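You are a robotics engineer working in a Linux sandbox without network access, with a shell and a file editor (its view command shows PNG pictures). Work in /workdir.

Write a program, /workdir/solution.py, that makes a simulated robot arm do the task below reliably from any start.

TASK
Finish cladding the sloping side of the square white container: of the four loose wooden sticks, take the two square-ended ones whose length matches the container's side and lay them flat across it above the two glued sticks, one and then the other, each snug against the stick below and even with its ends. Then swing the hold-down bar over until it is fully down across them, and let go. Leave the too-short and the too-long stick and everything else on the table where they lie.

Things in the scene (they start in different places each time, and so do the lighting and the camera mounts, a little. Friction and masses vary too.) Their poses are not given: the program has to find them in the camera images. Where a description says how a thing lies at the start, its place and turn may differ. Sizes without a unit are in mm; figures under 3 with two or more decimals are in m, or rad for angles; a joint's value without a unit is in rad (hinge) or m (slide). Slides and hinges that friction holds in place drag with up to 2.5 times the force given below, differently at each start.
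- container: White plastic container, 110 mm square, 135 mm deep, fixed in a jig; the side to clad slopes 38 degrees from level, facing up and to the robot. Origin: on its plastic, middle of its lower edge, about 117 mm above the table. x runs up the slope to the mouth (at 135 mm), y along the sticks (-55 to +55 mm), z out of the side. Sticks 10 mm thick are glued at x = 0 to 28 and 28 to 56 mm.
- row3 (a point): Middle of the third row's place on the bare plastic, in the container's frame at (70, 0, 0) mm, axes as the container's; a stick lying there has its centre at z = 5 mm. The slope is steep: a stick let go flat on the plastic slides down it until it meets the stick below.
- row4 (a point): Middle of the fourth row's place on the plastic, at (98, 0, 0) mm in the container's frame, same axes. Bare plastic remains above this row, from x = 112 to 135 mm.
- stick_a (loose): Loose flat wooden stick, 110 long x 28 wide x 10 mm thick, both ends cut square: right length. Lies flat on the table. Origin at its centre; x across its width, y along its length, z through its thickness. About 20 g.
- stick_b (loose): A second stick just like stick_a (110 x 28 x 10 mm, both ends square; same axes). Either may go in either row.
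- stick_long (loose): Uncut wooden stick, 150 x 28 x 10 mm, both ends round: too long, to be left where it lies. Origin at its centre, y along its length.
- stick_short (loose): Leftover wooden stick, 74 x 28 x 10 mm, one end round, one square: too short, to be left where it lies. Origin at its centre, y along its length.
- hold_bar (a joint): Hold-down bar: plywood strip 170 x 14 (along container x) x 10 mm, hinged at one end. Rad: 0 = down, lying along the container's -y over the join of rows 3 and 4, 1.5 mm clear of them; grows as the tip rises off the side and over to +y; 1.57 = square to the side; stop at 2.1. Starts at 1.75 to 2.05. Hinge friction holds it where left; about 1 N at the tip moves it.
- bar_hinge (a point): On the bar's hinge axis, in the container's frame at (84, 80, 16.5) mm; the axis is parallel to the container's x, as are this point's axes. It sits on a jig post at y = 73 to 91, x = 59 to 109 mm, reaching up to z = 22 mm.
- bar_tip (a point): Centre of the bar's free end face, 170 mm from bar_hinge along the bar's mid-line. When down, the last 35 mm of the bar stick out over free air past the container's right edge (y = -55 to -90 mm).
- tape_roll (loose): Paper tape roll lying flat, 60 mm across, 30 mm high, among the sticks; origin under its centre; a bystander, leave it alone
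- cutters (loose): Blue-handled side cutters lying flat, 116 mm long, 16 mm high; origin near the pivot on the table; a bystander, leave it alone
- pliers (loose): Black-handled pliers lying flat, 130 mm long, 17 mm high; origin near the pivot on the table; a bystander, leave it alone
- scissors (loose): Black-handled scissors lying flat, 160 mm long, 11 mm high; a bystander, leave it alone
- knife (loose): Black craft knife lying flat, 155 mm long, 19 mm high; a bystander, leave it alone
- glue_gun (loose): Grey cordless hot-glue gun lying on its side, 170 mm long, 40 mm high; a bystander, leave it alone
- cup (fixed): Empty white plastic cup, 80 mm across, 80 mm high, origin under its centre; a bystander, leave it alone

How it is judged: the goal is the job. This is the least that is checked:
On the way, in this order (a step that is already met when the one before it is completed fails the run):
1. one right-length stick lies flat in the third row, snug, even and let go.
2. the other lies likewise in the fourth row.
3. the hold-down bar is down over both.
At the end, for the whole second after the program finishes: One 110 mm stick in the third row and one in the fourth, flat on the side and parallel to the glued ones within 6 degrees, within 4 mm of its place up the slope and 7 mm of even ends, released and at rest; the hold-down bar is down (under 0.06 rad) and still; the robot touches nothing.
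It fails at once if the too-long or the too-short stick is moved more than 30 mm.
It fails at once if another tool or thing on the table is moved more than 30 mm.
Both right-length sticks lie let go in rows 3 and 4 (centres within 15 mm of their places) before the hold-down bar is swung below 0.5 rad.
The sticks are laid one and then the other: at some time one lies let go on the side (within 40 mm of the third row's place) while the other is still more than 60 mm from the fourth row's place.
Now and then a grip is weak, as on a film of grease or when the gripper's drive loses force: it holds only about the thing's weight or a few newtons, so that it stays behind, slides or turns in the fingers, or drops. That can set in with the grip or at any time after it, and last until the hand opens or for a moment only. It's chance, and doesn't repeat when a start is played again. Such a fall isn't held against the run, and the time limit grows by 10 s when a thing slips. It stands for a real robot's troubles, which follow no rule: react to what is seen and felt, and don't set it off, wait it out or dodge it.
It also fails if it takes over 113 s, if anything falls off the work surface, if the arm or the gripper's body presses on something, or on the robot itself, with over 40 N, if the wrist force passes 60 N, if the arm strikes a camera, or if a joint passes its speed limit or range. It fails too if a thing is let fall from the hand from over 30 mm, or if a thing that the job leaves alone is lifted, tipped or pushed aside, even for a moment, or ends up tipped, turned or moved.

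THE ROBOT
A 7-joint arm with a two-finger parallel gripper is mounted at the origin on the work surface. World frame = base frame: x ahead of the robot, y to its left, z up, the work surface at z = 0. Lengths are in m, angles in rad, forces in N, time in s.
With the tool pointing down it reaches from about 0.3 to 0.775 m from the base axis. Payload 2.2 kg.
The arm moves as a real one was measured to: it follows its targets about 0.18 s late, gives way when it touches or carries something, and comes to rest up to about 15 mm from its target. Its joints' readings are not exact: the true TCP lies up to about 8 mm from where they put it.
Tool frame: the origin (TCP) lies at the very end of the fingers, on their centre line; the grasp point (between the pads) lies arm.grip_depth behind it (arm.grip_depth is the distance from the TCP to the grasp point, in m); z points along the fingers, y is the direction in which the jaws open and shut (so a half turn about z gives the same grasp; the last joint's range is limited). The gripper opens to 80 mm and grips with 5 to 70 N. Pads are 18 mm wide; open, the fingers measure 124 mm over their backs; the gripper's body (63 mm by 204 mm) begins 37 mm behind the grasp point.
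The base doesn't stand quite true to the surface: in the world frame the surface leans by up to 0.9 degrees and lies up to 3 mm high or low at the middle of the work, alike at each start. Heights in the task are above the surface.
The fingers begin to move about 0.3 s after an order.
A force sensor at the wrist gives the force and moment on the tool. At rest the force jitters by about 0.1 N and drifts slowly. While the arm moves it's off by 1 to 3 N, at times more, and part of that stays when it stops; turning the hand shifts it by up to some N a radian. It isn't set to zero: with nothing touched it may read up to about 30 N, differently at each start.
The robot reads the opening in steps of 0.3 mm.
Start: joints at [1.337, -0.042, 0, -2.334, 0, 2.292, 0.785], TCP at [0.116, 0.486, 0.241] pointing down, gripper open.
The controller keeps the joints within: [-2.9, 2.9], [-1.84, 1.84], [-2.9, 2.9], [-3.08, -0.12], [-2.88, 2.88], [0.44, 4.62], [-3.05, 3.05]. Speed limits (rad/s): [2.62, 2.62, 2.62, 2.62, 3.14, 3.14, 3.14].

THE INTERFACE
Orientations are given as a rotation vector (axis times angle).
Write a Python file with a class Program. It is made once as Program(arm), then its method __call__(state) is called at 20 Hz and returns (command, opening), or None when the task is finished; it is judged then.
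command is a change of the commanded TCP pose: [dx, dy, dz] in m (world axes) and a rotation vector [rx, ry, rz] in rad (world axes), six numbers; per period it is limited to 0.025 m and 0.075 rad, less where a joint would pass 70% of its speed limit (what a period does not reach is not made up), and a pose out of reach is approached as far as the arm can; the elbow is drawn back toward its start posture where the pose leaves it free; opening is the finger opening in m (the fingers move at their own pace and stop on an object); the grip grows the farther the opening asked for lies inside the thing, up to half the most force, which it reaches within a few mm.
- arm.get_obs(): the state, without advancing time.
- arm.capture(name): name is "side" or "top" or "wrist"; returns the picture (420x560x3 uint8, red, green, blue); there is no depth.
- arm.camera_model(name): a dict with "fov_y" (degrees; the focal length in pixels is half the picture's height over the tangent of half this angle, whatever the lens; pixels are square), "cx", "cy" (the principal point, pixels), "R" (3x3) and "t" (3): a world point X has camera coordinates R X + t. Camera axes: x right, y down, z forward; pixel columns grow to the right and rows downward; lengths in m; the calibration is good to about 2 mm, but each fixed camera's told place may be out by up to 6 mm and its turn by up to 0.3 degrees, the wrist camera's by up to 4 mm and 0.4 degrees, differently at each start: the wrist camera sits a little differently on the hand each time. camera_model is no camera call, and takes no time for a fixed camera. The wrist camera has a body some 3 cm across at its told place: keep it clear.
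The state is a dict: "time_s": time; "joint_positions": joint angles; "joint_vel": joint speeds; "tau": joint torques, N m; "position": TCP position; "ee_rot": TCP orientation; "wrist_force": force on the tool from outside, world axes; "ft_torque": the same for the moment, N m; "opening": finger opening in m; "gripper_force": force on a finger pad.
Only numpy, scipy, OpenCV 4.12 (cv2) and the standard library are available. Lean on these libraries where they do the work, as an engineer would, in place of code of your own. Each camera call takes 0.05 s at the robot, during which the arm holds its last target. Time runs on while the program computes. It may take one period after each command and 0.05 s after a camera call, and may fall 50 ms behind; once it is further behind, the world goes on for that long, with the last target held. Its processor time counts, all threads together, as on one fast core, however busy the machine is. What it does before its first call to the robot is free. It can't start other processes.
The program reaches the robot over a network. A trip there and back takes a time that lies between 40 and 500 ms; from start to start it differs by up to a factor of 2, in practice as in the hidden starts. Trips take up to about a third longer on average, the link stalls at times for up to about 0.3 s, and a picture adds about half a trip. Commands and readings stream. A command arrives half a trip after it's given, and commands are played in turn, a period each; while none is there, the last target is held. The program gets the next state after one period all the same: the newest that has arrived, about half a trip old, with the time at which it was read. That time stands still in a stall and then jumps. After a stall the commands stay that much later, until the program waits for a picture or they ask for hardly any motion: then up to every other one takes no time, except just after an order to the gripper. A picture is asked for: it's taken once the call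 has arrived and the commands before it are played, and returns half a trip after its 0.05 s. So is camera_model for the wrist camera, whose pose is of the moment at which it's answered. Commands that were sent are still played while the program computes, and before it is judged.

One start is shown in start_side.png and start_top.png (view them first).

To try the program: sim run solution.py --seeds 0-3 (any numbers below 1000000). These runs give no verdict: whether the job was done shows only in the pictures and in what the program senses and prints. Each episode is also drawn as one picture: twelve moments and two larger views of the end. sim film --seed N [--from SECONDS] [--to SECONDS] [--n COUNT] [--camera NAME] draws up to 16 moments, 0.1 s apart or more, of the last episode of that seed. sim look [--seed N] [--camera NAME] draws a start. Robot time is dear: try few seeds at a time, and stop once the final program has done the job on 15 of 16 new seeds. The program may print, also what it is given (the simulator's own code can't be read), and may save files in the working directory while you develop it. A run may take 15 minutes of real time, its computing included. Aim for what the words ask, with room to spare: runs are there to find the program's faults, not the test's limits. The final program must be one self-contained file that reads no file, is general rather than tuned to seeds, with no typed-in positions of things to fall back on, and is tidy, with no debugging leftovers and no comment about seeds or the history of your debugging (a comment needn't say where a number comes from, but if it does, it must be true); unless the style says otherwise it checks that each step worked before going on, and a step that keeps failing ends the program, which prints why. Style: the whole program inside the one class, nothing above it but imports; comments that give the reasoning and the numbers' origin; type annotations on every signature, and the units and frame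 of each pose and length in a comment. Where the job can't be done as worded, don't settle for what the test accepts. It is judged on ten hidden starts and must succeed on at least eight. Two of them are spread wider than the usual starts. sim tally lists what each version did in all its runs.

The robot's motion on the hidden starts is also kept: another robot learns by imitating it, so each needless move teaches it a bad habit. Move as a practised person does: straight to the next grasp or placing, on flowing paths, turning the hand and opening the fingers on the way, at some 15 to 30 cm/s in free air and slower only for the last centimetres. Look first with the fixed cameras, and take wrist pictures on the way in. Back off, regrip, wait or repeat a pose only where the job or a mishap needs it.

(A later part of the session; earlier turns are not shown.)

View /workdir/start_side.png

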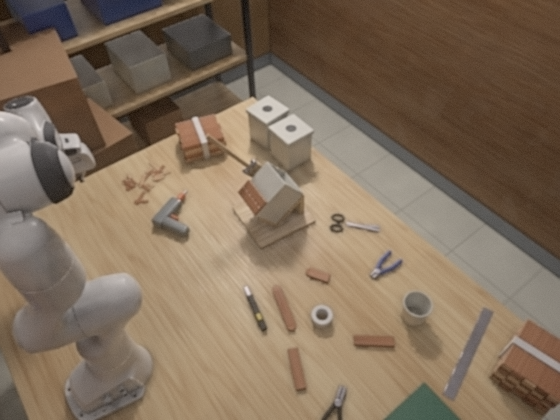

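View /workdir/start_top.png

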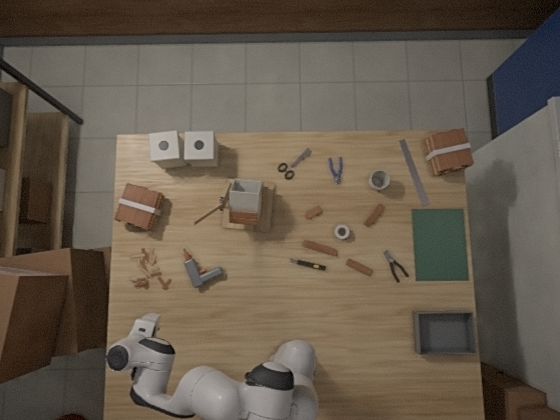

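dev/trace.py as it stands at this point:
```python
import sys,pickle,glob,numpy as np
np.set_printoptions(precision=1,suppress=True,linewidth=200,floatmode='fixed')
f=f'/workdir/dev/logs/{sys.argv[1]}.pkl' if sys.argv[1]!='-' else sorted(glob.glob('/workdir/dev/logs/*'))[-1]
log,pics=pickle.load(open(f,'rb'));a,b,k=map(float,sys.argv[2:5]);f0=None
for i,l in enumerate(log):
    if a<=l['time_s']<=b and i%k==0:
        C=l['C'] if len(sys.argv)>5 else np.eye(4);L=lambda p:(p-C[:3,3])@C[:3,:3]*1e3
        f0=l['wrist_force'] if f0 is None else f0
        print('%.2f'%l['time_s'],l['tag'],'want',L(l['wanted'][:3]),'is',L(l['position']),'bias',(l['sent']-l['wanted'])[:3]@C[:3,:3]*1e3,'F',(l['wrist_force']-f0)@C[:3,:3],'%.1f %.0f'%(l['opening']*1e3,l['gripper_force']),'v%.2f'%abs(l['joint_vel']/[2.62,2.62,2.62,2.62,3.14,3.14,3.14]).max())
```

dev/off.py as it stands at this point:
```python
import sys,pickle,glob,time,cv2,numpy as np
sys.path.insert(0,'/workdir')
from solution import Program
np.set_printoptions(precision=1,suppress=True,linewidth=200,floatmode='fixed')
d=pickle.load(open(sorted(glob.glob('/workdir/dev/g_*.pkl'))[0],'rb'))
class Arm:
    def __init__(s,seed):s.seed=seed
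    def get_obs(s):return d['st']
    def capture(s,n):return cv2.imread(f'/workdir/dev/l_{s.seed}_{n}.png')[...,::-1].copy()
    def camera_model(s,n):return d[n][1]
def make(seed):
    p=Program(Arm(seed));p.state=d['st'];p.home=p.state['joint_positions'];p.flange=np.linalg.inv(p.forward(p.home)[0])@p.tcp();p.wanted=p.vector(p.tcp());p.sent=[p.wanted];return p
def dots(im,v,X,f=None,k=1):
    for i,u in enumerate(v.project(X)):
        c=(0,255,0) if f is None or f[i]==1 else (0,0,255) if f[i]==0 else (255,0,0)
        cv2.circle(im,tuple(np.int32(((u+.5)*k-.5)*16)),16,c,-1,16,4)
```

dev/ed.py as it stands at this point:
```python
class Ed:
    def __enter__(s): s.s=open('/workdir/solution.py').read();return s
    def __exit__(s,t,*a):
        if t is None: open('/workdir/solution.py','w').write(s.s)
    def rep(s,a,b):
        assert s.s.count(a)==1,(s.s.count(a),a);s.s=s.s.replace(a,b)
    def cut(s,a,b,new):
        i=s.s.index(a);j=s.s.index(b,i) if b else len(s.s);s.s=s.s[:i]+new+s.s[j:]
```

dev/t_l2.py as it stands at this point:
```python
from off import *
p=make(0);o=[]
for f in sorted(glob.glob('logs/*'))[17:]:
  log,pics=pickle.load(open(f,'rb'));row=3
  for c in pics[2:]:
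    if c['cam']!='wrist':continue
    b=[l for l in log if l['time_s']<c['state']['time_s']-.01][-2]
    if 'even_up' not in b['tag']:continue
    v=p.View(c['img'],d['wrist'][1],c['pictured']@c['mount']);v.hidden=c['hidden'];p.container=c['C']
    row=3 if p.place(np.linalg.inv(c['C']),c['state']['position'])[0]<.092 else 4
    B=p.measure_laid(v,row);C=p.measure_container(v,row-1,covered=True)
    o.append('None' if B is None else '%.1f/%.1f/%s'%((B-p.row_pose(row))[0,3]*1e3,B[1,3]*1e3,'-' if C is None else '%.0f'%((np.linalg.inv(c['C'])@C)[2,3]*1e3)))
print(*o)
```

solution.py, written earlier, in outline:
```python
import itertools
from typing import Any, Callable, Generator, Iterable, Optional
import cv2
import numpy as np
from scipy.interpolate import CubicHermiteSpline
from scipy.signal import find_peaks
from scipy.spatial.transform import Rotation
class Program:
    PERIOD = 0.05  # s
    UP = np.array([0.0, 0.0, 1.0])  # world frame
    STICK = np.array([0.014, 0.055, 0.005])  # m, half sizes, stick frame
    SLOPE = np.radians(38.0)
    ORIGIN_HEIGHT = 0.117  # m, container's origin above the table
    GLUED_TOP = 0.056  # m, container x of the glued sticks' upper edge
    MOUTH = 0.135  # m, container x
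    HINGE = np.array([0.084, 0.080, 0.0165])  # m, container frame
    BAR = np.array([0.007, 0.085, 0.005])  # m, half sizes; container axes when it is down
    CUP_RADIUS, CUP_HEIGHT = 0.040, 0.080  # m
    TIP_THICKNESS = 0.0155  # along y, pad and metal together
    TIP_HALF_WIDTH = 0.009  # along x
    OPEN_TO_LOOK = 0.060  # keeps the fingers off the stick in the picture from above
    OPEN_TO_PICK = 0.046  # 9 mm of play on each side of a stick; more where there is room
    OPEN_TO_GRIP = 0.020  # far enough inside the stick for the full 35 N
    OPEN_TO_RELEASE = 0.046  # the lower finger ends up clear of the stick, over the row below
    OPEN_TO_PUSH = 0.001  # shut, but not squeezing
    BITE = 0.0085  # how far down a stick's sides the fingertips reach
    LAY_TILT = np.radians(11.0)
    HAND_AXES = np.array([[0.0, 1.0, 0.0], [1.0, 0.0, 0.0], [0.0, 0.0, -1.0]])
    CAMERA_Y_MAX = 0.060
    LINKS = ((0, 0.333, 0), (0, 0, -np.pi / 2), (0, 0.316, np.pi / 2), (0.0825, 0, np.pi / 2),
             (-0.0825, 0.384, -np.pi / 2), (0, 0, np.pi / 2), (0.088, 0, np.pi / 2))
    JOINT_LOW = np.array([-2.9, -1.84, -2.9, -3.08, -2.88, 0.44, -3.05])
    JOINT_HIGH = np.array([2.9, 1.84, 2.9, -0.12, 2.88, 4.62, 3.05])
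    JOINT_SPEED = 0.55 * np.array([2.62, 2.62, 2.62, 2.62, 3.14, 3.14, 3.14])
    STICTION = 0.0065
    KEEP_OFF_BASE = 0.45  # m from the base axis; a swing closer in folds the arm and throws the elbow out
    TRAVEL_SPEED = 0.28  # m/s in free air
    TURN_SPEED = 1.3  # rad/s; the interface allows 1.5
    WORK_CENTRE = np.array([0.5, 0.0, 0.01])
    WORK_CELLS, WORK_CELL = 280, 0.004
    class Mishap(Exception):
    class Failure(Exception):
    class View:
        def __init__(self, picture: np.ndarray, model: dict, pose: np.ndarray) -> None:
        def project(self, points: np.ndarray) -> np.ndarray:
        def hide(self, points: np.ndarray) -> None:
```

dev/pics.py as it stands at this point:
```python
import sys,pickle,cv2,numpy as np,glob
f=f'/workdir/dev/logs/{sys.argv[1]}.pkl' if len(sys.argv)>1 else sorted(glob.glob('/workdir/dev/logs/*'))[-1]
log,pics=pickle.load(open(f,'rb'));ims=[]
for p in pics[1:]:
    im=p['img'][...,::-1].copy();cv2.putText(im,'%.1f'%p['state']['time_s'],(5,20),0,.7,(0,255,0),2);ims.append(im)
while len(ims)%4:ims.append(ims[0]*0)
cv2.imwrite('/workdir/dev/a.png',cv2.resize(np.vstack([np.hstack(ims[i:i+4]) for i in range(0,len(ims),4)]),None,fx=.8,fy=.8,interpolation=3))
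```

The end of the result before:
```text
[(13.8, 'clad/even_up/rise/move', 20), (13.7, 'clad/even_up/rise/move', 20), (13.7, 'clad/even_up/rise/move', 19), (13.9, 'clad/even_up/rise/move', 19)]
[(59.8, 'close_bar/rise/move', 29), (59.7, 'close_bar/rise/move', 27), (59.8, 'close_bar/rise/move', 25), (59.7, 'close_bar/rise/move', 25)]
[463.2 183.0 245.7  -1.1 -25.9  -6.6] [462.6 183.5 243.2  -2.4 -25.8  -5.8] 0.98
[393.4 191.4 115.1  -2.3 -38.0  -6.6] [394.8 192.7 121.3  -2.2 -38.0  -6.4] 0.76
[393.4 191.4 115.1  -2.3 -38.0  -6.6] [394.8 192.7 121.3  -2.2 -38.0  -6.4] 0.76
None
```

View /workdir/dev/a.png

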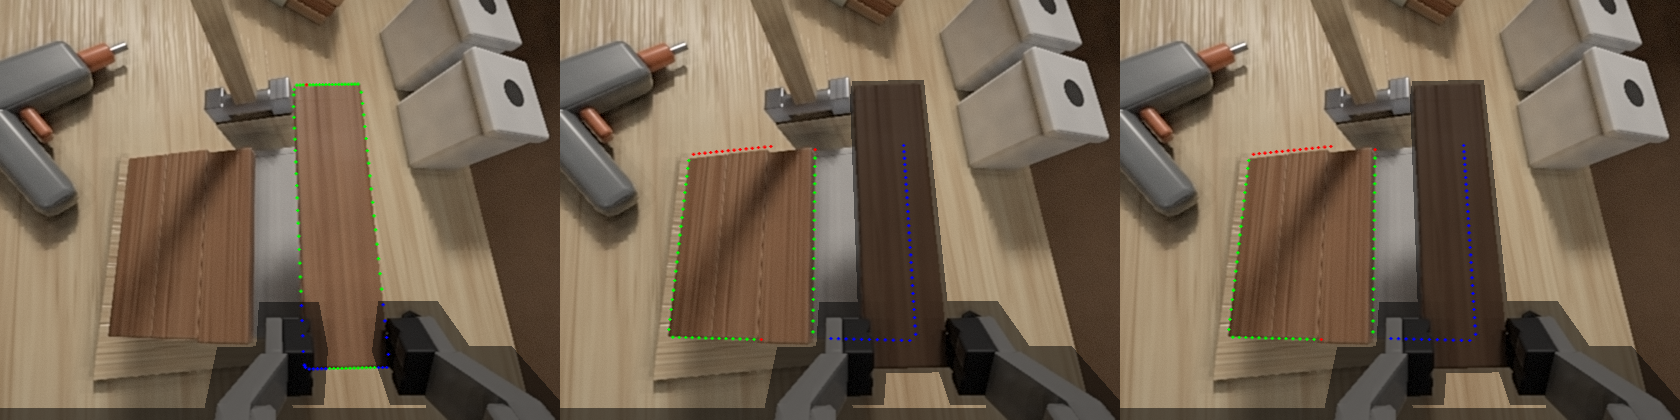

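```bash
cd /workdir/dev; python trace.py 1799224733836 12.2 14.5 2 c | cut -c1-150;  python trace.py 1799224807766 58.2 60.4 2 c | cut -c1-150; cat > t_c2.py <<'E'
from off import *
import solution,types
p=make(0)
def mk(z0,zu):
    def ce(pose,view,rows):
        end,top=.055,.028*rows
        g=p.outline(np.array([0,-end,z0]),np.array([top-.0006,end,.01]),pose,view)
        g[(g[:,6]>0)&(g[:,8]<0),2]=zu
        g=g[(g[:,7]==0)|(g[:,0]<.056)]
        return np.vstack([g,p.edge((.135,-end,0),(.135,end,0),(-1,0,0)),p.edge((top+.004,-end,0),(.135,-end,0),(0,1,0))])
    return ce
V={'old':mk(.008,.008),'up0':mk(.008,0),'up3':mk(.008,.003),'all0':mk(0.,0)};R={k:[] for k in V};fit=p.fit
for f in sorted(glob.glob('logs/*'))[25:]:
  log,pics=pickle.load(open(f,'rb'));W=[c for c in pics if c['cam']=='wrist'][1:]
  for k,c in enumerate(W[:-1]):
    if c['held'] is None: continue
    v=p.View(c['img'],d['wrist'][1],c['pictured']@c['mount']);v.hidden=c['hidden'].copy();p.held=c['held'];p.pictured=c['pictured'];p.container=c['C']
    H=p.measure_held(v)
    if H is None: continue
    row=3 if p.place(np.linalg.inv(c['C']),c['state']['position'])[0]<.118 else 4
    v.hide(p.place(p.pictured@H,p.lattice(-p.STICK-.001,p.STICK+.001)));t='';ref=None
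    for n,ce in V.items():
        E=ce(c['C'],v,row-1);T,fo=fit(v,c['C'],E,(.01,.01,.01,.002,.002,.03),(40,24,12,6,3,2));ref=T if ref is None else ref
        P=p.place(T,E[:,:3]);u=v.project(P);nn=(v.project(P+1e-4*E[:,3:6]@T[:3,:3].T)-u)[:,::-1]*(1,-1);nn/=np.linalg.norm(nn,axis=1,keepdims=True);nn*=np.sign((nn*(v.project(P+1e-4*E[:,6:]@T[:3,:3].T)-u)).sum(1,keepdims=True));o,w=p.search(v,u,nn,5,False);rms=np.mean(np.minimum(abs(o[w>.3]),3))
        dd=(np.linalg.inv(ref)@T)[:3,3]*1e3;R[n].append([p.share(fo),rms,*dd]);t+=' | %.2f %.2f %s'%(p.share(fo),rms,dd)
    print(f[-10:-4],row,'camx %.0f'%(1e3*p.place(np.linalg.inv(c['C']),v.eye)[0]),t)
np.set_printoptions(precision=2)
for n in V:print(n,np.mean(R[n],0),np.min(R[n],0)[0])
E
python t_c2.py
```

```text
12.27 clad/lay/land/land/move want [ 80.5 -17.6  18.2] is [112.4 -28.2  48.5] bias [ 2.3  0.2 -2.3] F [0.0 0.0 0.0] 27.7 35 v0.16
12.38 clad/lay/land/land/move want [ 78.4 -17.6  15.4] is [107.5 -26.5  45.2] bias [ 2.5  0.4 -2.6] F [ 0.5 -0.6 -0.3] 27.7 35 v0.37
12.49 clad/lay/land/land/move want [ 76.8 -17.6  13.4] is [ 97.0 -24.4  39.4] bias [ 2.5  1.3 -4.1] F [-0.3  0.7 -0.6] 27.7 35 v0.41
12.55 clad/lay/land/land/move want [ 75.3 -17.6  11.5] is [ 90.8 -23.5  35.8] bias [ 2.9  2.3 -5.5] F [-1.2 -0.4 -0.1] 27.7 35 v0.42
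12.69 clad/lay/land/land/move want [ 73.9 -17.6   9.8] is [ 78.8 -22.2  27.3] bias [ 3.8  3.3 -7.0] F [-0.7  0.5 -0.5] 27.7 35 v0.29
12.79 clad/lay/land/land/move want [ 73.2 -17.6   8.8] is [ 74.8 -21.5  22.1] bias [ 5.0  3.7 -7.4] F [-1.0 -0.7  0.1] 27.7 35 v0.14
12.88 clad/lay/land/land/move want [ 73.1 -17.6   8.7] is [ 73.3 -19.9  18.4] bias [ 5.7  3.5 -7.3] F [-1.3 -0.3 -0.2] 27.7 35 v0.10
12.98 clad/lay/land/land/hold want [ 73.1 -17.6   8.7] is [ 73.0 -19.1  14.9] bias [ 5.8  3.3 -7.3] F [-0.6  0.8 -0.1] 27.7 35 v0.10
13.08 clad/lay/let_go/hold want [ 73.1 -17.6   8.7] is [ 72.9 -19.1  11.5] bias [ 5.5  3.6 -7.3] F [-0.8  0.0 -0.6] 27.7 35 v0.10
13.17 clad/lay/let_go/hold want [ 73.1 -17.6   8.7] is [ 72.8 -18.8   8.9] bias [ 5.3  4.1 -7.3] F [-0.7 -0.6 -1.1] 27.7 35 v0.06
13.28 clad/lay/let_go/hold want [ 73.1 -17.6   8.7] is [ 72.9 -18.4   7.0] bias [ 5.4  4.2 -6.7] F [-3.7 -4.2 13.3] 27.7 39 v0.06
13.39 clad/lay/let_go/hold want [ 73.1 -17.6   8.7] is [ 72.9 -18.4   7.0] bias [ 5.5  4.2 -6.3] F [-2.1 -3.6 12.6] 27.7 39 v0.06
13.47 clad/lay/let_go/hold want [ 73.1 -17.6   8.7] is [ 72.9 -18.3   7.0] bias [ 5.6  4.2 -6.0] F [-1.8 -3.9 13.2] 27.7 40 v0.06
13.57 clad/lay/let_go/hold want [ 73.1 -17.6   8.7] is [ 72.9 -18.3   7.0] bias [ 5.7  4.3 -5.9] F [-1.6 -3.7 12.8] 27.7 40 v0.06
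13.68 clad/even_up/rise/move want [ 78.4 -13.5   3.2] is [ 73.5 -18.1   7.1] bias [0.0 0.0 0.0] F [-7.0 -4.5 17.5] 31.8 10 v0.06
13.77 clad/even_up/rise/move want [ 75.3 -15.0   8.0] is [ 69.5 -17.8   8.0] bias [0.0 0.0 0.0] F [-8.1 -5.7 17.7] 40.1 9 v0.06
13.86 clad/even_up/rise/move want [ 71.7 -16.8  17.4] is [ 67.1 -17.7   8.7] bias [0.0 0.0 0.0] F [-7.0 -5.1 14.5] 45.1 8 v0.05
13.97 clad/even_up/rise/move want [ 71.1 -17.1  29.7] is [ 66.7 -17.7   8.7] bias [0.0 0.0 0.0] F [-7.0 -5.4 15.6] 45.9 8 v0.05
14.05 clad/even_up/rise/move want [ 71.1 -17.1  47.2] is [ 66.7 -17.7   8.7] bias [0.0 0.0 0.0] F [-6.9 -5.3 15.3] 45.9 8 v0.05
14.18 clad/even_up/rise/move want [ 71.1 -17.1  65.1] is [ 66.6 -17.8   8.9] bias [0.0 0.0 0.0] F [-4.6 -3.5  8.7] 45.9 5 v0.04
14.28 clad/even_up/rise/move want [ 71.1 -17.1  73.2] is [ 66.6 -17.7   9.2] bias [0.0 0.0 0.0] F [-1.8 -1.2  0.5] 45.9 1 v0.04
14.37 clad/even_up/glance/hold want [ 71.1 -17.1  73.8] is [ 68.1 -15.8  10.8] bias [0.0 0.0 0.0] F [-0.9 -0.5 -2.1] 46.1 0 v0.22
14.48 clad/pick/move want [ 71.1 -17.2  73.8] is [ 70.7 -12.2  18.4] bias [0.0 0.0 0.0] F [-0.6 -0.4 -1.8] 46.1 0 v0.45
58.20 close_bar/move want [ 82.0 -55.5  37.0] is [ 88.3 -26.7 101.2] bias [0.0 0.0 0.0] F [0.0 0.0 0.0] 1.0 1 v0.18
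58.30 close_bar/move want [ 82.0 -56.5  30.6] is [ 88.6 -36.0  87.5] bias [0.0 0.0 0.0] F [-1.4  0.2 -0.6] 1.0 1 v0.19
58.39 close_bar/move want [ 82.0 -56.7  26.1] is [ 88.8 -42.6  75.4] bias [0.0 0.0 0.0] F [-0.2 -0.6 -0.6] 1.0 2 v0.19
58.46 close_bar/move want [ 82.0 -56.9  22.3] is [ 88.6 -46.1  67.1] bias [0.0 0.0 0.0] F [ 3.4 -1.3  0.6] 1.0 3 v0.18
58.59 close_bar/move want [ 82.0 -57.0  19.1] is [ 88.9 -50.9  52.3] bias [0.0 0.0 0.0] F [ 3.0 -1.5  1.7] 1.0 4 v0.16
58.70 close_bar/move want [ 82.0 -56.9  17.0] is [ 89.0 -53.2  42.5] bias [0.0 0.0 0.0] F [ 3.8 -2.3  1.1] 1.0 4 v0.13
58.76 close_bar/move want [ 82.0 -56.9  15.7] is [ 89.1 -53.9  38.3] bias [0.0 0.0 0.0] F [ 2.9 -2.1  1.1] 1.0 4 v0.10
58.88 close_bar/move want [ 82.0 -56.7  14.5] is [ 89.2 -54.8  31.3] bias [0.0 0.0 0.0] F [ 2.9 -2.6  0.3] 1.0 4 v0.08
58.98 close_bar/move want [ 82.0 -56.6  13.3] is [ 89.2 -55.2  27.3] bias [0.0 0.0 0.0] F [ 3.0 -2.1  1.3] 1.0 4 v0.08
59.10 close_bar/move want [ 82.0 -56.5  12.1] is [ 89.2 -55.5  23.2] bias [0.0 0.0 0.0] F [ 1.1 -1.9  0.9] 1.0 1 v0.06
59.19 close_bar/move want [ 82.0 -56.4  10.9] is [ 87.7 -55.7  21.2] bias [0.0 0.0 0.0] F [-2.6 -1.8  1.6] 1.0 1 v0.06
59.27 close_bar/move want [ 82.0 -56.3   9.7] is [ 87.3 -55.7  19.9] bias [0.0 0.0 0.0] F [ 1.1 -2.0  1.3] 1.0 2 v0.06
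59.40 close_bar/rise/move want [ 80.6 -57.1  11.7] is [ 87.2 -55.7  18.9] bias [0.0 0.0 0.0] F [ 2.3 -6.2 13.4] 1.0 7 v0.05
59.50 close_bar/rise/move want [ 76.5 -59.3  19.2] is [ 87.3 -55.6  18.7] bias [0.0 0.0 0.0] F [ 2.6 -7.3 17.0] 1.0 9 v0.04
59.58 close_bar/rise/move want [ 74.6 -60.4  29.9] is [ 87.3 -55.6  18.6] bias [0.0 0.0 0.0] F [ 3.0 -8.3 19.7] 1.0 10 v0.04
59.68 close_bar/rise/move want [ 74.5 -60.4  45.8] is [ 87.3 -55.6  18.4] bias [0.0 0.0 0.0] F [ 3.1 -9.3 23.7] 1.0 12 v0.04
59.77 close_bar/rise/move want [ 74.5 -60.4  64.7] is [ 87.2 -55.6  18.2] bias [0.0 0.0 0.0] F [  3.8 -10.8  26.8] 1.0 13 v0.03
59.88 close_bar/rise/move want [ 74.5 -60.4  74.7] is [ 87.3 -55.7  19.1] bias [0.0 0.0 0.0] F [ 1.1 -3.8  5.2] 1.0 5 v0.07
59.98 close_bar/rise/move want [ 74.5 -60.4  75.6] is [ 87.2 -55.7  22.5] bias [0.0 0.0 0.0] F [ 0.3 -1.1 -2.4] 1.0 2 v0.17
60.09 close_bar/glance/hold want [ 74.5 -60.4  75.6] is [ 86.9 -55.6  30.2] bias [0.0 0.0 0.0] F [ 1.5  0.9 -2.6] 1.0 2 v0.29
380509 3 camx 98  | 0.76 0.96 [-0.0  0.0  0.0] | 0.92 0.66 [-0.1 -0.0 -0.1] | 0.93 0.69 [ 0.0  0.0 -0.0] | 0.92 0.68 [-0.1 -0.0 -0.1]
380509 4 camx 126  | 1.00 0.43 [0.0 0.0 0.0] | 0.97 0.55 [-2.3  0.0 -2.8] | 1.00 0.30 [-1.6  0.1 -1.9] | 0.97 0.55 [-2.3  0.0 -2.8]
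380952 3 camx 98  | 0.79 1.06 [-0.0  0.0 -0.0] | 0.96 0.78 [ 0.0 -0.0  0.1] | 0.94 0.96 [ 0.1 -0.0  0.1] | 0.94 0.75 [ 0.0 -0.0  0.1]
380952 4 camx 122  | 0.91 0.83 [0.0 0.0 0.0] | 0.99 0.53 [-2.1 -0.1 -2.5] | 0.97 0.48 [-1.2 -0.1 -1.3] | 0.99 0.53 [-2.1 -0.1 -2.5]
382482 3 camx 97  | 0.86 1.06 [ 0.0 -0.0  0.0] | 0.93 0.71 [-0.3 -0.0 -0.3] | 0.92 0.71 [0.3 0.1 0.3] | 0.92 0.70 [-0.3 -0.0 -0.3]
382482 4 camx 125  | 0.92 0.84 [-0.0  0.0 -0.0] | 0.99 0.50 [-1.7  0.1 -2.1] | 0.95 0.48 [-0.5  0.0 -0.5] | 0.99 0.50 [-1.7  0.1 -2.1]
483143 3 camx 92  | 0.78 1.12 [ 0.0  0.0 -0.0] | 0.88 0.85 [-0.2  0.0 -0.2] | 0.90 0.67 [ 0.0  0.1 -0.0] | 0.88 0.83 [-0.2  0.0 -0.2]
483143 4 camx 121  | 0.90 0.67 [-0.0  0.0 -0.0] | 0.99 0.43 [-2.6  0.2 -2.9] | 0.99 0.38 [-1.5  0.1 -1.7] | 0.99 0.43 [-2.6  0.2 -2.9]
485801 3 camx 93  | 0.73 1.03 [ 0.0  0.0 -0.0] | 0.88 0.60 [-0.7 -0.0 -0.9] | 0.91 0.56 [ 0.2  0.0 -0.1] | 0.87 0.67 [-0.5  0.0 -0.7]
485801 4 camx 120  | 0.94 0.53 [ 0.0  0.0 -0.0] | 1.00 0.30 [-2.3 -0.2 -2.8] | 1.00 0.25 [-1.4 -0.1 -1.7] | 1.00 0.30 [-2.3 -0.4 -2.9]
493810 3 camx 103  | 0.81 0.92 [0.0 0.0 0.0] | 1.00 0.58 [-0.1 -0.0 -0.0] | 0.98 0.40 [0.1 0.0 0.0] | 0.99 0.53 [-0.1 -0.0 -0.0]
493810 4 camx 134  | 1.00 0.46 [-0.0 -0.0  0.0] | 0.94 0.58 [-3.1 -0.3 -3.6] | 1.00 0.30 [-1.9 -0.2 -2.2] | 0.97 0.59 [-3.1 -0.3 -3.6]
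493810 4 camx 129  | 1.00 0.41 [ 0.0 -0.0  0.0] | 0.95 0.65 [-2.5 -0.3 -3.0] | 1.00 0.36 [-1.7 -0.2 -2.0] | 0.95 0.65 [-2.5 -0.3 -3.0]
867852 3 camx 103  | 0.81 0.84 [0.0 0.0 0.0] | 0.98 0.58 [-0.0 -0.0  0.0] | 0.96 0.62 [ 0.0  0.0 -0.0] | 0.98 0.58 [-0.0 -0.0  0.0]
867852 3 camx -28  | 0.00 nan [-0.0  0.0 -0.0] | 0.00 nan [-0.0  0.0 -0.0] | 0.00 nan [-0.0  0.0 -0.0] | 0.00 nan [-0.0  0.0 -0.0]
867852 3 camx 104  | 0.79 0.83 [ 0.0  0.0 -0.0] | 0.95 0.51 [-0.0 -0.0  0.0] | 0.96 0.47 [ 0.0  0.0 -0.0] | 0.95 0.51 [-0.0 -0.0  0.0]
867852 4 camx 129  | 0.92 0.57 [0.0 0.0 0.0] | 0.91 0.64 [-2.8  0.5 -3.5] | 0.97 0.44 [-1.7  0.2 -2.1] | 0.91 0.64 [-2.8  0.5 -3.5]
873613 3 camx 99  | 0.95 0.84 [ 0.0  0.0 -0.0] | 0.96 0.49 [ 0.8 -0.1  0.5] | 0.97 0.60 [ 1.8 -0.0  1.5] | 0.95 0.58 [0.8 0.1 0.7]
873613 3 camx 18  | 0.00 nan [-0.0 -0.0  0.0] | 0.00 nan [-0.0 -0.0  0.0] | 0.00 nan [-0.0 -0.0  0.0] | 0.00 nan [-0.0 -0.0  0.0]
873613 3 camx 100  | 0.78 0.99 [0.0 0.0 0.0] | 0.96 0.56 [-0.1  0.0  0.0] | 0.94 0.77 [0.8 0.0 0.8] | 0.96 0.61 [-0.0  0.2  0.1]
873613 4 camx 128  | 0.92 0.55 [0.0 0.0 0.0] | 0.93 0.66 [-3.2 -0.0 -3.3] | 0.97 0.41 [-2.1  0.0 -2.2] | 0.93 0.66 [-3.2 -0.0 -3.3]
899281 3 camx 96  | 0.90 0.81 [-0.0  0.0  0.0] | 0.78 1.03 [-0.2 -0.1  0.8] | 0.95 0.74 [-0.4 -0.1  0.8] | 0.78 1.05 [-0.2 -0.1  0.9]
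899281 3 camx 8  | 0.00 nan [ 0.0 -0.0  0.0] | 0.00 nan [ 0.0 -0.0  0.0] | 0.00 nan [ 0.0 -0.0  0.0] | 0.00 nan [ 0.0 -0.0  0.0]
899281 3 camx 96  | 0.91 0.72 [0.0 0.0 0.0] | 0.80 0.98 [-0.2 -0.1  0.8] | 0.97 0.68 [-0.3 -0.1  0.8] | 0.80 0.97 [-0.2  0.4  0.9]
024450 3 camx 97  | 0.90 0.82 [0.0 0.0 0.0] | 0.78 1.04 [-0.2 -0.1  0.8] | 0.94 0.76 [-0.3 -0.1  0.7] | 0.78 1.05 [-0.1 -0.1  0.8]
024450 3 camx 8  | 0.00 nan [0.0 0.0 0.0] | 0.00 nan [0.0 0.0 0.0] | 0.00 nan [0.0 0.0 0.0] | 0.00 nan [0.0 0.0 0.0]
024450 3 camx 96  | 0.91 0.80 [-0.0  0.0 -0.0] | 0.82 1.01 [-0.2 -0.1  0.7] | 0.97 0.72 [-0.4 -0.1  0.7] | 0.83 0.96 [-0.2  0.4  0.7]
024450 4 camx 124  | 0.92 0.69 [0.0 0.0 0.0] | 0.92 0.71 [-2.8 -0.0 -2.7] | 0.99 0.49 [-1.7 -0.0 -1.8] | 0.92 0.72 [-2.8 -0.2 -2.8]
025504 3 camx 107  | 0.88 0.76 [-0.0 -0.0 -0.0] | 0.98 0.39 [-0.0 -0.0  0.0] | 0.99 0.74 [ 0.1 -0.0 -0.0] | 0.99 0.40 [-0.0  0.1  0.2]
025504 3 camx 116  | 0.00 nan [0.0 0.0 0.0] | 0.00 nan [0.0 0.0 0.0] | 0.00 nan [0.0 0.0 0.0] | 0.00 nan [0.0 0.0 0.0]
025504 3 camx 107  | 0.90 0.78 [ 0.0  0.0 -0.0] | 0.98 0.41 [-0.1  0.0  0.3] | 0.99 0.65 [ 0.1 -0.0 -0.1] | 0.99 0.42 [-0.1  0.0  0.4]
025504 4 camx 136  | 0.96 0.64 [ 0.0 -0.0  0.0] | 0.91 0.75 [-3.3  0.1 -3.3] | 0.93 0.51 [-1.9 -0.2 -1.7] | 0.91 0.75 [-3.3  0.1 -3.3]
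191198 3 camx 92  | 0.83 1.16 [ 0.0 -0.0  0.0] | 0.91 0.90 [-0.2  0.0 -0.1] | 0.91 0.68 [-0.1  0.0 -0.1] | 0.91 0.91 [-0.1  0.0 -0.1]
191198 3 camx 93  | 0.84 1.20 [0.0 0.0 0.0] | 0.91 0.93 [-0.3  0.0 -0.4] | 0.92 0.73 [-0.1  0.0 -0.1] | 0.91 0.93 [-0.3  0.0 -0.3]
191198 4 camx 121  | 0.87 0.65 [0.0 0.0 0.0] | 0.96 0.36 [-2.7 -0.0 -3.1] | 0.97 0.36 [-1.7  0.0 -2.0] | 0.94 0.33 [-2.7 -0.0 -3.1]
355084 3 camx 95  | 0.82 1.00 [0.0 0.0 0.0] | 0.96 0.70 [-0.1  0.0 -0.0] | 0.97 0.53 [ 0.1  0.0 -0.1] | 0.96 0.68 [-0.1  0.0 -0.0]
355084 4 camx 124  | 0.87 0.64 [0.0 0.0 0.0] | 0.96 0.38 [-2.8 -0.1 -3.3] | 0.96 0.34 [-1.8 -0.0 -2.2] | 0.96 0.38 [-2.8 -0.1 -3.3]
357870 3 camx 96  | 0.85 0.97 [ 0.0 -0.0  0.0] | 0.96 0.75 [-0.5 -0.2  1.3] | 0.96 0.57 [-0.3 -0.1  1.2] | 0.94 0.80 [-0.5 -0.2  1.3]
357870 4 camx 122  | 0.88 0.79 [ 0.0  0.0 -0.0] | 0.92 0.60 [-2.9  0.1 -3.2] | 0.99 0.54 [-1.8  0.0 -2.0] | 0.92 0.60 [-2.9  0.1 -3.2]
659868 3 camx 100  | 0.92 0.97 [ 0.0 -0.0  0.0] | 0.94 0.80 [-0.0  0.0  0.0] | 0.98 0.53 [-0.1  0.0  0.0] | 0.94 0.80 [-0.0 -0.0  0.0]
659868 4 camx 124  | 0.98 0.41 [0.0 0.0 0.0] | 0.92 0.59 [-2.4  0.0 -3.0] | 0.97 0.34 [-1.5  0.0 -1.9] | 0.92 0.59 [-2.4  0.0 -3.0]
733836 3 camx 99  | 0.88 1.08 [0.0 0.0 0.0] | 0.85 0.73 [ 1.0 -0.1  0.1] | 0.65 1.49 [-1.3  0.2 -0.4] | 0.83 0.77 [1.2 0.1 0.3]
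733836 4 camx 137  | 0.97 0.65 [-0.0  0.0  0.0] | 0.99 0.53 [-2.9  0.2 -3.4] | 0.99 0.39 [-1.8  0.1 -2.2] | 0.99 0.53 [-2.9  0.2 -3.4]
777510 3 camx 109  | 0.92 0.75 [-0.0  0.0 -0.0] | 1.00 0.45 [-0.1 -0.0  0.1] | 1.00 0.69 [ 0.1  0.0 -0.0] | 0.98 0.45 [-0.0  0.0  0.1]
777510 4 camx 136  | 1.00 0.58 [ 0.0 -0.0  0.0] | 1.00 0.36 [-2.9 -0.1 -3.1] | 1.00 0.25 [-1.9 -0.2 -2.0] | 1.00 0.36 [-2.9 -0.1 -3.1]
807766 3 camx 106  | 0.93 0.67 [0.0 0.0 0.0] | 1.00 0.45 [-0.1  0.0  0.0] | 0.99 0.59 [ 0.1 -0.0 -0.1] | 0.99 0.45 [-0.1 -0.0  0.0]
807766 4 camx 137  | 0.76 0.81 [0.0 0.0 0.0] | 0.99 0.28 [-3.4 -0.5 -4.4] | 0.99 0.30 [-2.3 -0.5 -3.2] | 0.99 0.28 [-3.4 -0.5 -4.4]
807766 4 camx 135  | 0.84 0.73 [0.0 0.0 0.0] | 1.00 0.38 [-3.2 -0.3 -4.0] | 0.97 0.27 [-2.1 -0.3 -2.8] | 1.00 0.38 [-3.2 -0.3 -4.0]
807766 4 camx 136  | 0.97 0.63 [ 0.0  0.0 -0.0] | 1.00 0.47 [-2.5  0.0 -2.8] | 1.00 0.32 [-1.5 -0.1 -1.6] | 1.00 0.47 [-2.5  0.0 -2.8]
old [0.80  nan 0.00 0.00 0.00] 0.0
up0 [ 0.84   nan -1.15 -0.03 -1.21] 0.0
up3 [ 0.86   nan -0.67 -0.03 -0.67] 0.0
all0 [ 0.84   nan -1.14 -0.00 -1.19] 0.0
numpy/_core/fromnumeric.py:3860: RuntimeWarning: Mean of empty slice.
  return _methods._mean(a, axis=axis, dtype=dtype,
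numpy/_core/_methods.py:144: RuntimeWarning: invalid value encountered in scalar divide
  ret = ret.dtype.type(ret / rcount)
```

```bash
cd /workdir && cat > dev/e16.py <<'E'
import sys; sys.path.insert(0,'dev')
from ed import Ed
with Ed() as e:
    R=e.rep
    R('''        # Only the sticks' top faces are reliably red, and their edges are bevelled.
        glued = self.outline(np.array([0, -end, 0.008])''','''        # The sticks' edges are bevelled, and pictures fit best with their sides ending 2 mm up.
        glued = self.outline(np.array([0, -end, 0.002])''')
    R('''        # 4 mm of room to the row below covers the arm's error.  It aims for not quite touching,
        # and the fingers get their order while the last millimetres go by.
        if (yield from self.land(self.laying(row, 0.004, 0, 0.0012)''','''        # 4 mm of room to the row below covers the arm's error.  It aims 2 mm short of touching, as
        # a pressed finger would drag that row, and the fingers get their order on the last bit.
        if (yield from self.land(self.laying(row, 0.004, 0, 0.002)''')
E
python dev/e16.py; cd dev; python t_l2.py; cp scenes.pkl old.pkl; rm scenes.pkl; python t_job.py | tail -18; python - <<'E'
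import pickle,numpy as np
A,B=(pickle.load(open(f,'rb')) for f in('old.pkl','scenes.pkl'));d=np.array([(np.linalg.inv(a[0])@b[0])[:3,3]*1e3 for a,b in zip(A,B)]);print(d.mean(0),abs(d).max(0))
E
cd ..; sim run solution.py --seeds 300-303
```

```text
0.1/2.1/-1 -0.6/1.6/0 0.1/0.9/-5 -1.0/-3.0/-3 -0.3/-1.4/-2 -1.0/-1.4/-4 -0.2/-2.6/-8 -1.0/1.4/-1 -1.2/1.3/1 -0.4/0.0/-2 -0.7/0.6/-0 None -0.9/0.3/-4 -1.2/0.5/2 -2.6/0.5/3 -0.8/3.4/-4 -0.9/2.0/0 -1.5/0.6/2 0.2/-0.9/-4 -0.8/2.4/3 0.5/1.5/-2 -0.9/2.5/-1 1.0/0.1/-4 0.3/-0.8/-4 -0.4/1.1/-2 -1.3/-0.4/-1 0.7/1.3/-5 -1.8/-0.9/3 None None -0.3/-0.7/-5 -1.2/5.7/-1 -0.5/-5.1/-0 -1.3/-22.6/-7 -0.4/-0.9/-5 -1.0/6.2/0 0.2/1.5/-1 -11.4/-14.8/-5 0.1/-13.1/-3 0.0/-1.0/-3 -1.9/7.8/2 -0.4/2.8/-8 -1.5/8.1/2 -0.2/1.5/-0 -1.4/-20.3/-0 -0.6/0.2/-1 -1.6/6.4/2 0.3/2.5/2 -0.8/-22.4/0 -0.4/-1.3/1 -0.8/7.1/-2 -0.9/3.4/-3 -0.8/-21.1/-2 0.3/0.6/-3 -1.2/1.6/1 -0.0/-0.1/-4 -2.0/0.8/1 -0.2/0.3/-5 -0.6/0.2/-2 -0.6/3.3/-2 -0.5/-2.3/-3 -1.4/2.3/1 -0.8/0.5/-3 -0.6/0.9/3 -1.1/0.1/-1 -0.1/-1.7/-0 -0.5/-3.3/-1
9 cost 4.3
38 cost 4.2
39 cost 4.4
60 C [0.51 0.13] q3 [0.47 0.15 0.16 0.12] room [0.59 0.63 0.56 0.72] rmin [0.45 0.53 0.52 0.57] cl [53.13 24.32 29.79 24.04] arm [0.19 0.16 0.12 0.08]
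64 C [0.50 0.15] q3 [0.70 0.17 0.06 0.21] room [0.40 0.39 0.08 0.08] rmin [0.39 0.38 0.31 0.30] cl [39.67 29.34 35.87 28.41] arm [0.24 0.17 0.19 0.17]
q3 room rmin zmax T clear v armclear
[[0.620 0.540 0.448 0.332 4.150 0.047 0.361 0.221]
 [0.185 0.575 0.502 0.239 2.650 0.025 0.347 0.160]
 [0.261 0.481 0.489 0.221 2.600 0.032 0.334 0.170]
 [0.211 0.572 0.525 0.255 2.850 0.030 0.312 0.165]]
[[0.903 0.720 0.449 0.394 5.350 0.123 0.672 0.280]
 [0.760 0.973 0.650 0.392 3.900 0.029 0.576 0.180]
 [0.711 0.861 0.614 0.271 3.400 0.060 0.564 0.197]
 [0.723 1.028 0.660 0.395 4.500 0.038 0.562 0.208]]
[[0.328 0.375 0.353 0.240 3.100 0.023 0.195 0.146]
 [0.071 0.222 0.343 0.233 2.100 0.022 0.163 0.113]
 [0.030 0.080 0.311 0.219 1.500 0.022 0.159 0.121]
 [0.012 0.077 0.301 0.251 2.100 0.012 0.166 0.080]]
[-1.14525296  0.1624639   0.89436082] [2.77688939 0.94754242 2.1694828 ]
seed 300: ran (34.61 s, 0.33 s of it while the program computed)
  peaks (forces smoothed over 0.04 s; joint_speed as a share of its limit): {'wrist_N': 20.26, 'joint_speed': 0.5}
  printed:
    Row 3: the stick is -2 mm up the slope, 3 mm across
    Row 4: the stick is 0 mm up the slope, -3 mm across
    The bar is down
seed 301: ran (31.9 s, 0.36 s of it while the program computed)
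  peaks (forces smoothed over 0.04 s; joint_speed as a share of its limit): {'wrist_N': 15.0, 'joint_speed': 0.48}
  printed:
    Row 3: the stick is -1 mm up the slope, -2 mm across
    Row 4: the stick is -1 mm up the slope, 0 mm across
    The bar is down
seed 302: ran (40.19 s, 0.31 s of it while the program computed)
  peaks (forces smoothed over 0.04 s; joint_speed as a share of its limit): {'wrist_N': 7.89, 'joint_speed': 0.55}
  printed:
    Row 3: the stick is -1 mm up the slope, 2 mm across
    Row 4: the stick slipped out of the fingers
    Row 4: the stick is 0 mm up the slope, 0 mm across
    The bar is down
seed 303: ran (31.67 s, 0.42 s of it while the program computed)
  peaks (forces smoothed over 0.04 s; joint_speed as a share of its limit): {'wrist_N': 13.05, 'joint_speed': 0.49}
  printed:
    Row 3: the stick is -1 mm up the slope, 2 mm across
    Row 4: the stick is 0 mm up the slope, -1 mm across
    The bar is down
seed 300 drawn, picture: /workdir/pics/film_65_300.png
seed 301 drawn, picture: /workdir/pics/film_65_301.png
seed 302 drawn, picture: /workdir/pics/film_65_302.png
seed 303 drawn, picture: /workdir/pics/film_65_303.png
4 run
```

```bash
cd /workdir && sim run solution.py --seeds 304-309
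```

```text
seed 304: ran (34.39 s, 0.26 s of it while the program computed)
  peaks (forces smoothed over 0.04 s; joint_speed as a share of its limit): {'wrist_N': 8.61, 'joint_speed': 0.43}
  printed:
    Row 3: the stick is -1 mm up the slope, -2 mm across
    Row 4: the stick is 0 mm up the slope, 4 mm across
    The bar is down
seed 305: ran (35.29 s, 0.28 s of it while the program computed)
  peaks (forces smoothed over 0.04 s; joint_speed as a share of its limit): {'wrist_N': 9.21, 'joint_speed': 0.45}
  printed:
    Row 3: the stick is -1 mm up the slope, -3 mm across
    Row 4: the stick is 0 mm up the slope, -2 mm across
    The bar is down
seed 306: ran (33.67 s, 0.36 s of it while the program computed)
  peaks (forces smoothed over 0.04 s; joint_speed as a share of its limit): {'wrist_N': 8.83, 'joint_speed': 0.54}
  printed:
    Row 3: the stick is -2 mm up the slope, 1 mm across
    Row 4: the stick is -2 mm up the slope, -1 mm across
    The bar is down
seed 307: ran (35.07 s, 0.38 s of it while the program computed)
  peaks (forces smoothed over 0.04 s; joint_speed as a share of its limit): {'wrist_N': 9.72, 'joint_speed': 0.44}
  printed:
    Row 3: the stick is -1 mm up the slope, -3 mm across
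    Row 4: the stick is 0 mm up the slope, -2 mm across
    The bar is down
seed 308: ran (39.28 s, 0.35 s of it while the program computed)
  peaks (forces smoothed over 0.04 s; joint_speed as a share of its limit): {'wrist_N': 9.74, 'joint_speed': 0.56}
  printed:
    Row 3: the stick slipped out of the fingers
    Row 3: the stick is -1 mm up the slope, 4 mm across
    Row 4: the stick is -2 mm up the slope, 2 mm across
    The bar is down
seed 309: ran (32.86 s, 0.31 s of it while the program computed)
  peaks (forces smoothed over 0.04 s; joint_speed as a share of its limit): {'wrist_N': 12.53, 'joint_speed': 0.43}
  printed:
    Row 3: the stick is 0 mm up the slope, 0 mm across
    Row 4: the stick is -1 mm up the slope, -1 mm across
    The bar is down
seed 304 drawn, picture: /workdir/pics/film_71_304.png
seed 305 drawn, picture: /workdir/pics/film_71_305.png
seed 306 drawn, picture: /workdir/pics/film_71_306.png
seed 307 drawn, picture: /workdir/pics/film_71_307.png
seed 308 drawn, picture: /workdir/pics/film_71_308.png
seed 309 drawn, picture: /workdir/pics/film_71_309.png
6 run
```

```bash
cd /workdir && sim run solution.py --seeds 310-315; sim tally; python - <<'E'
import cv2,glob,numpy as np
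ims=[]
for s in range(300,316):
    f=sorted(glob.glob(f'/workdir/pics/film_*_{s}.png'))[-1];im=cv2.imread(f)[675:1075,170:600].copy();cv2.putText(im,str(s),(5,30),0,.9,(0,255,255),2);ims.append(im)
cv2.imwrite('/workdir/dev/a.png',np.vstack([np.hstack(ims[i:i+4]) for i in range(0,16,4)]))
E
```

View /workdir/dev/a.png

```text
seed 310: ran (33.17 s, 0.39 s of it while the program computed)
  peaks (forces smoothed over 0.04 s; joint_speed as a share of its limit): {'wrist_N': 7.86, 'joint_speed': 0.51}
  printed:
    Row 3: the stick is -1 mm up the slope, -1 mm across
    Row 4: the stick is -2 mm up the slope, 0 mm across
    The bar is down
seed 311: ran (32.85 s, 0.38 s of it while the program computed)
  peaks (forces smoothed over 0.04 s; joint_speed as a share of its limit): {'wrist_N': 9.06, 'joint_speed': 0.44}
  printed:
    Row 3: the stick is -1 mm up the slope, -1 mm across
    Row 4: the stick is -1 mm up the slope, 0 mm across
    The bar is down
seed 312: ran (32.31 s, 0.39 s of it while the program computed)
  peaks (forces smoothed over 0.04 s; joint_speed as a share of its limit): {'wrist_N': 9.78, 'joint_speed': 0.59}
  printed:
    Row 3: the stick is -1 mm up the slope, -1 mm across
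    Row 4: the stick is -3 mm up the slope, 2 mm across
    The bar is down
seed 313: ran (31.52 s, 0.31 s of it while the program computed)
  peaks (forces smoothed over 0.04 s; joint_speed as a share of its limit): {'wrist_N': 11.07, 'joint_speed': 0.37}
  printed:
    Row 3: the stick is -2 mm up the slope, 0 mm across
    Row 4: the stick is -1 mm up the slope, 0 mm across
    The bar is down
seed 314: ran (38.85 s, 0.33 s of it while the program computed)
  peaks (forces smoothed over 0.04 s; joint_speed as a share of its limit): {'wrist_N': 8.91, 'joint_speed': 0.44}
  printed:
    Row 3: the stick slipped out of the fingers
    Row 3: the stick is -1 mm up the slope, 3 mm across
    Row 4: the stick is 0 mm up the slope, 0 mm across
    The bar is down
seed 315: ran (32.76 s, 0.29 s of it while the program computed)
  peaks (forces smoothed over 0.04 s; joint_speed as a share of its limit): {'wrist_N': 10.76, 'joint_speed': 0.43}
  printed:
    Row 3: the stick is -1 mm up the slope, -1 mm across
    Row 4: the stick is 0 mm up the slope, 0 mm across
    The bar is down
seed 310 drawn, picture: /workdir/pics/film_77_310.png
seed 311 drawn, picture: /workdir/pics/film_77_311.png
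seed 312 drawn, picture: /workdir/pics/film_77_312.png
seed 313 drawn, picture: /workdir/pics/film_77_313.png
seed 314 drawn, picture: /workdir/pics/film_77_314.png
seed 315 drawn, picture: /workdir/pics/film_77_315.png
6 run
versions 1-8: 28 runs
version 9, dev/rundeep.py: 3 runs, on seeds 17-19; peak wrist force 15 N, highest fall 2 mm, largest shift of a thing to be left alone 0 mm
version 10, dev/rundrop.py: 4 runs, on seeds 20-23; peak wrist force 10 N, highest fall 80 mm, largest shift of a thing to be left alone 0 mm
version 11, dev/runfault.py: 3 runs, on seeds 20,24-25; peak wrist force 20 N, highest fall 2 mm, largest shift of a thing to be left alone 0 mm
version 12, dev/runfault.py: 2 runs, on seeds 25-26; peak wrist force 10 N, highest fall 1 mm, largest shift of a thing to be left alone 0 mm
version 13, dev/runfault.py: 1 runs, on seeds 27; peak wrist force 9 N, highest fall 1 mm, largest shift of a thing to be left alone 0 mm
version 14, solution.py: 4 runs, on seeds 100-103; peak wrist force 9 N, highest fall 2 mm, largest shift of a thing to be left alone 0 mm
version 15, dev/run.py: 2 runs, on seeds 100,102; peak wrist force 11 N, highest fall 1 mm, largest shift of a thing to be left alone 0 mm
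version 16, solution.py: 10 runs, on seeds 200-209; peak wrist force 16 N, highest fall 2 mm, largest shift of a thing to be left alone 0 mm
version 17, dev/run.py: 1 runs, on seeds 208; peak wrist force 10 N, highest fall 1 mm, largest shift of a thing to be left alone 0 mm
version 18, dev/run.py: 1 runs, on seeds 206; peak wrist force 21 N, highest fall 1 mm, largest shift of a thing to be left alone 0 mm
version 19, dev/runlean.py: 2 runs, on seeds 28-29; peak wrist force 28 N, highest fall 3 mm, largest shift of a thing to be left alone 0 mm
version 20, solution.py as it stands: 16 runs, on seeds 300-315; peak wrist force 20 N, highest fall 1 mm, largest shift of a thing to be left alone 0 mm
```

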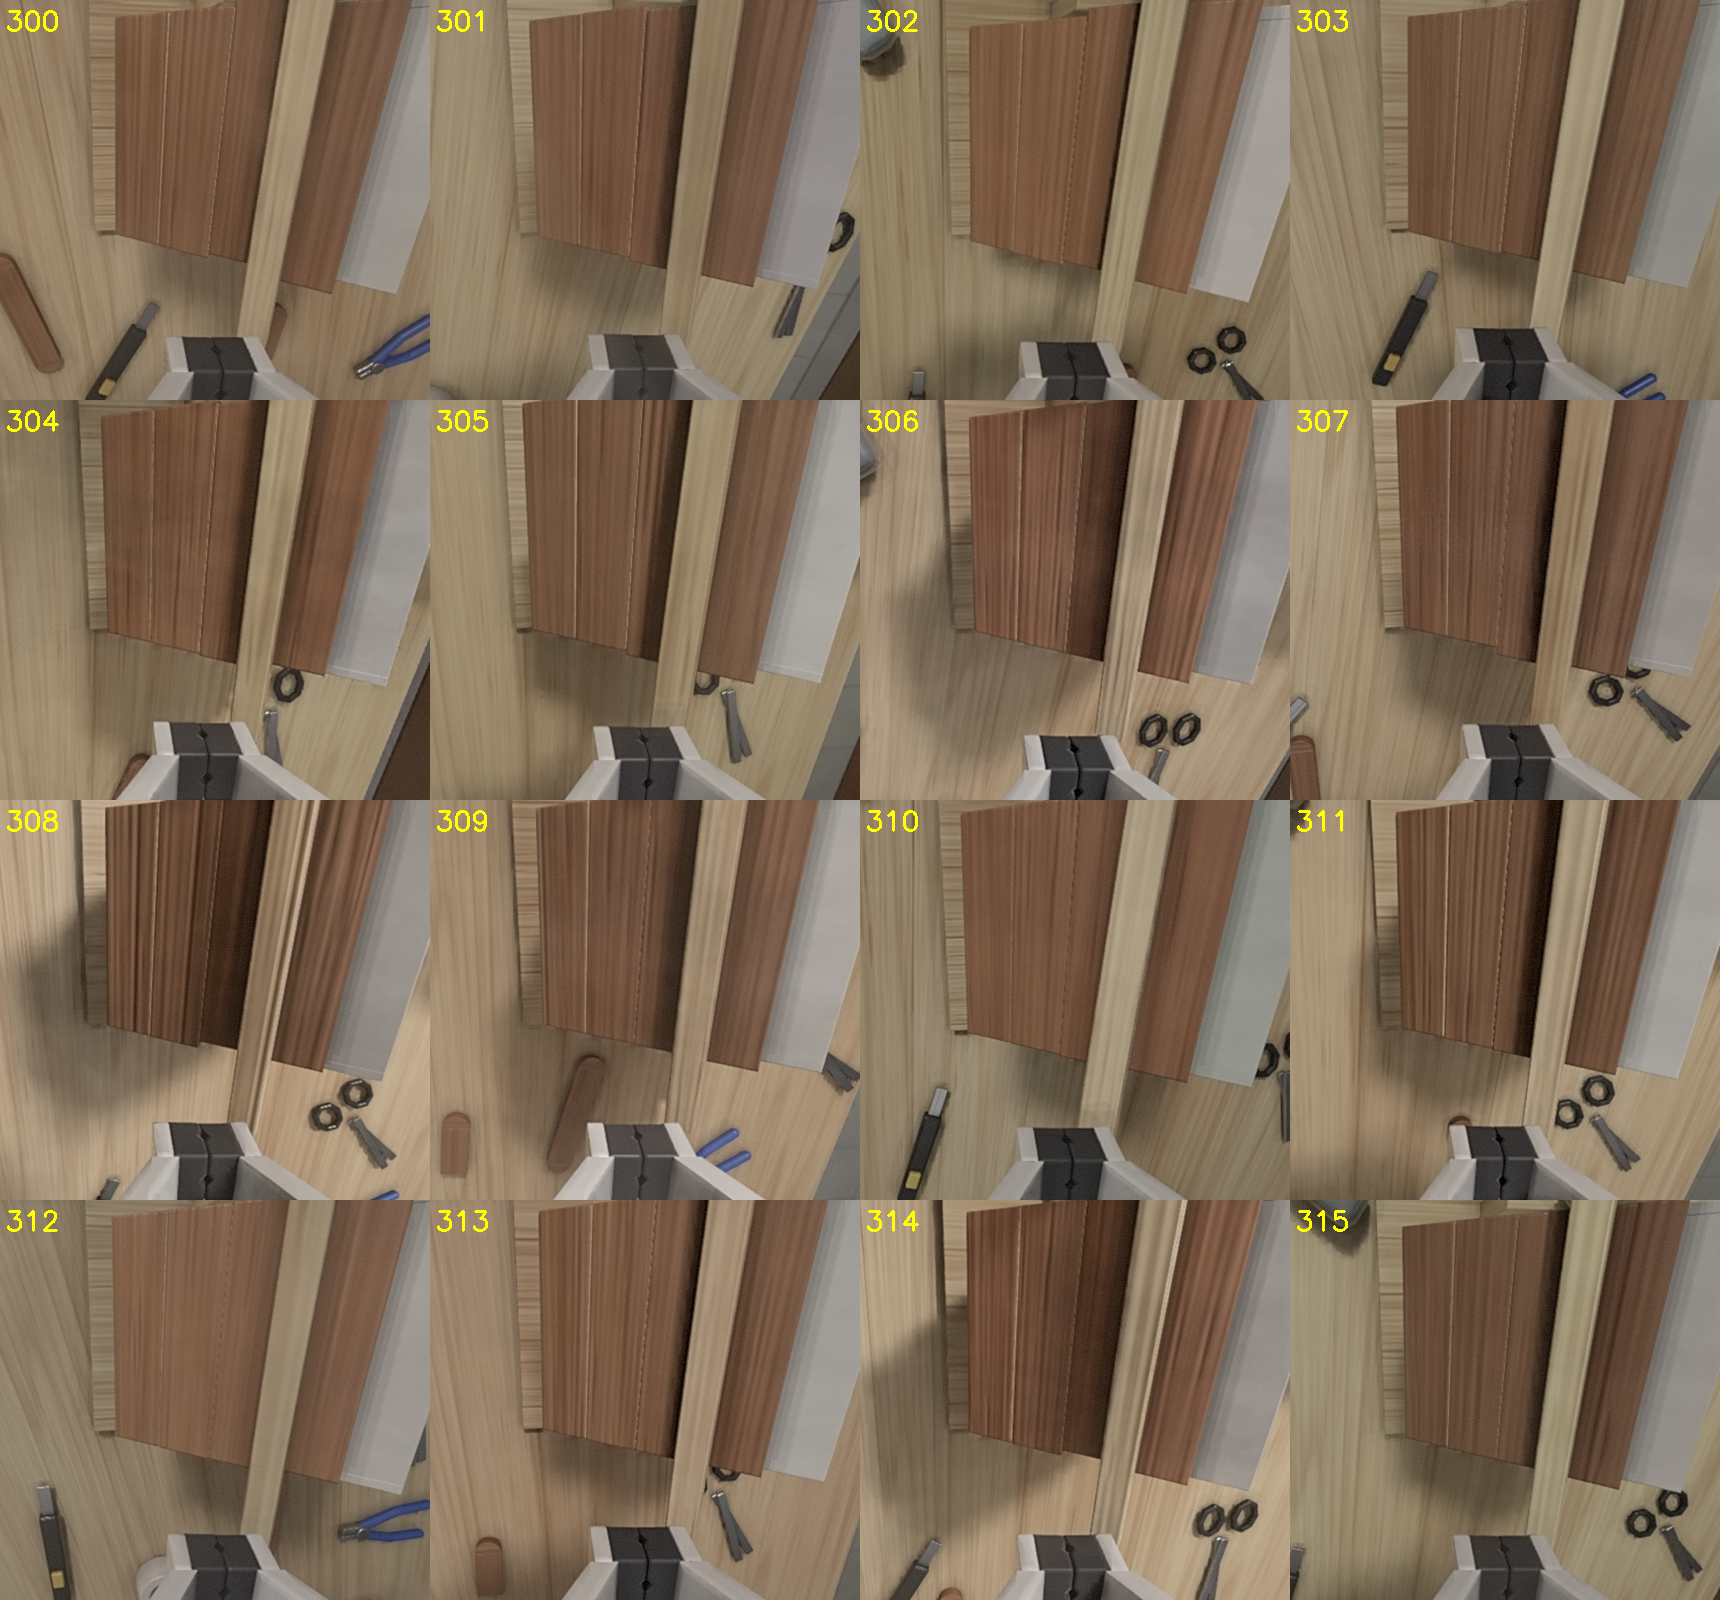

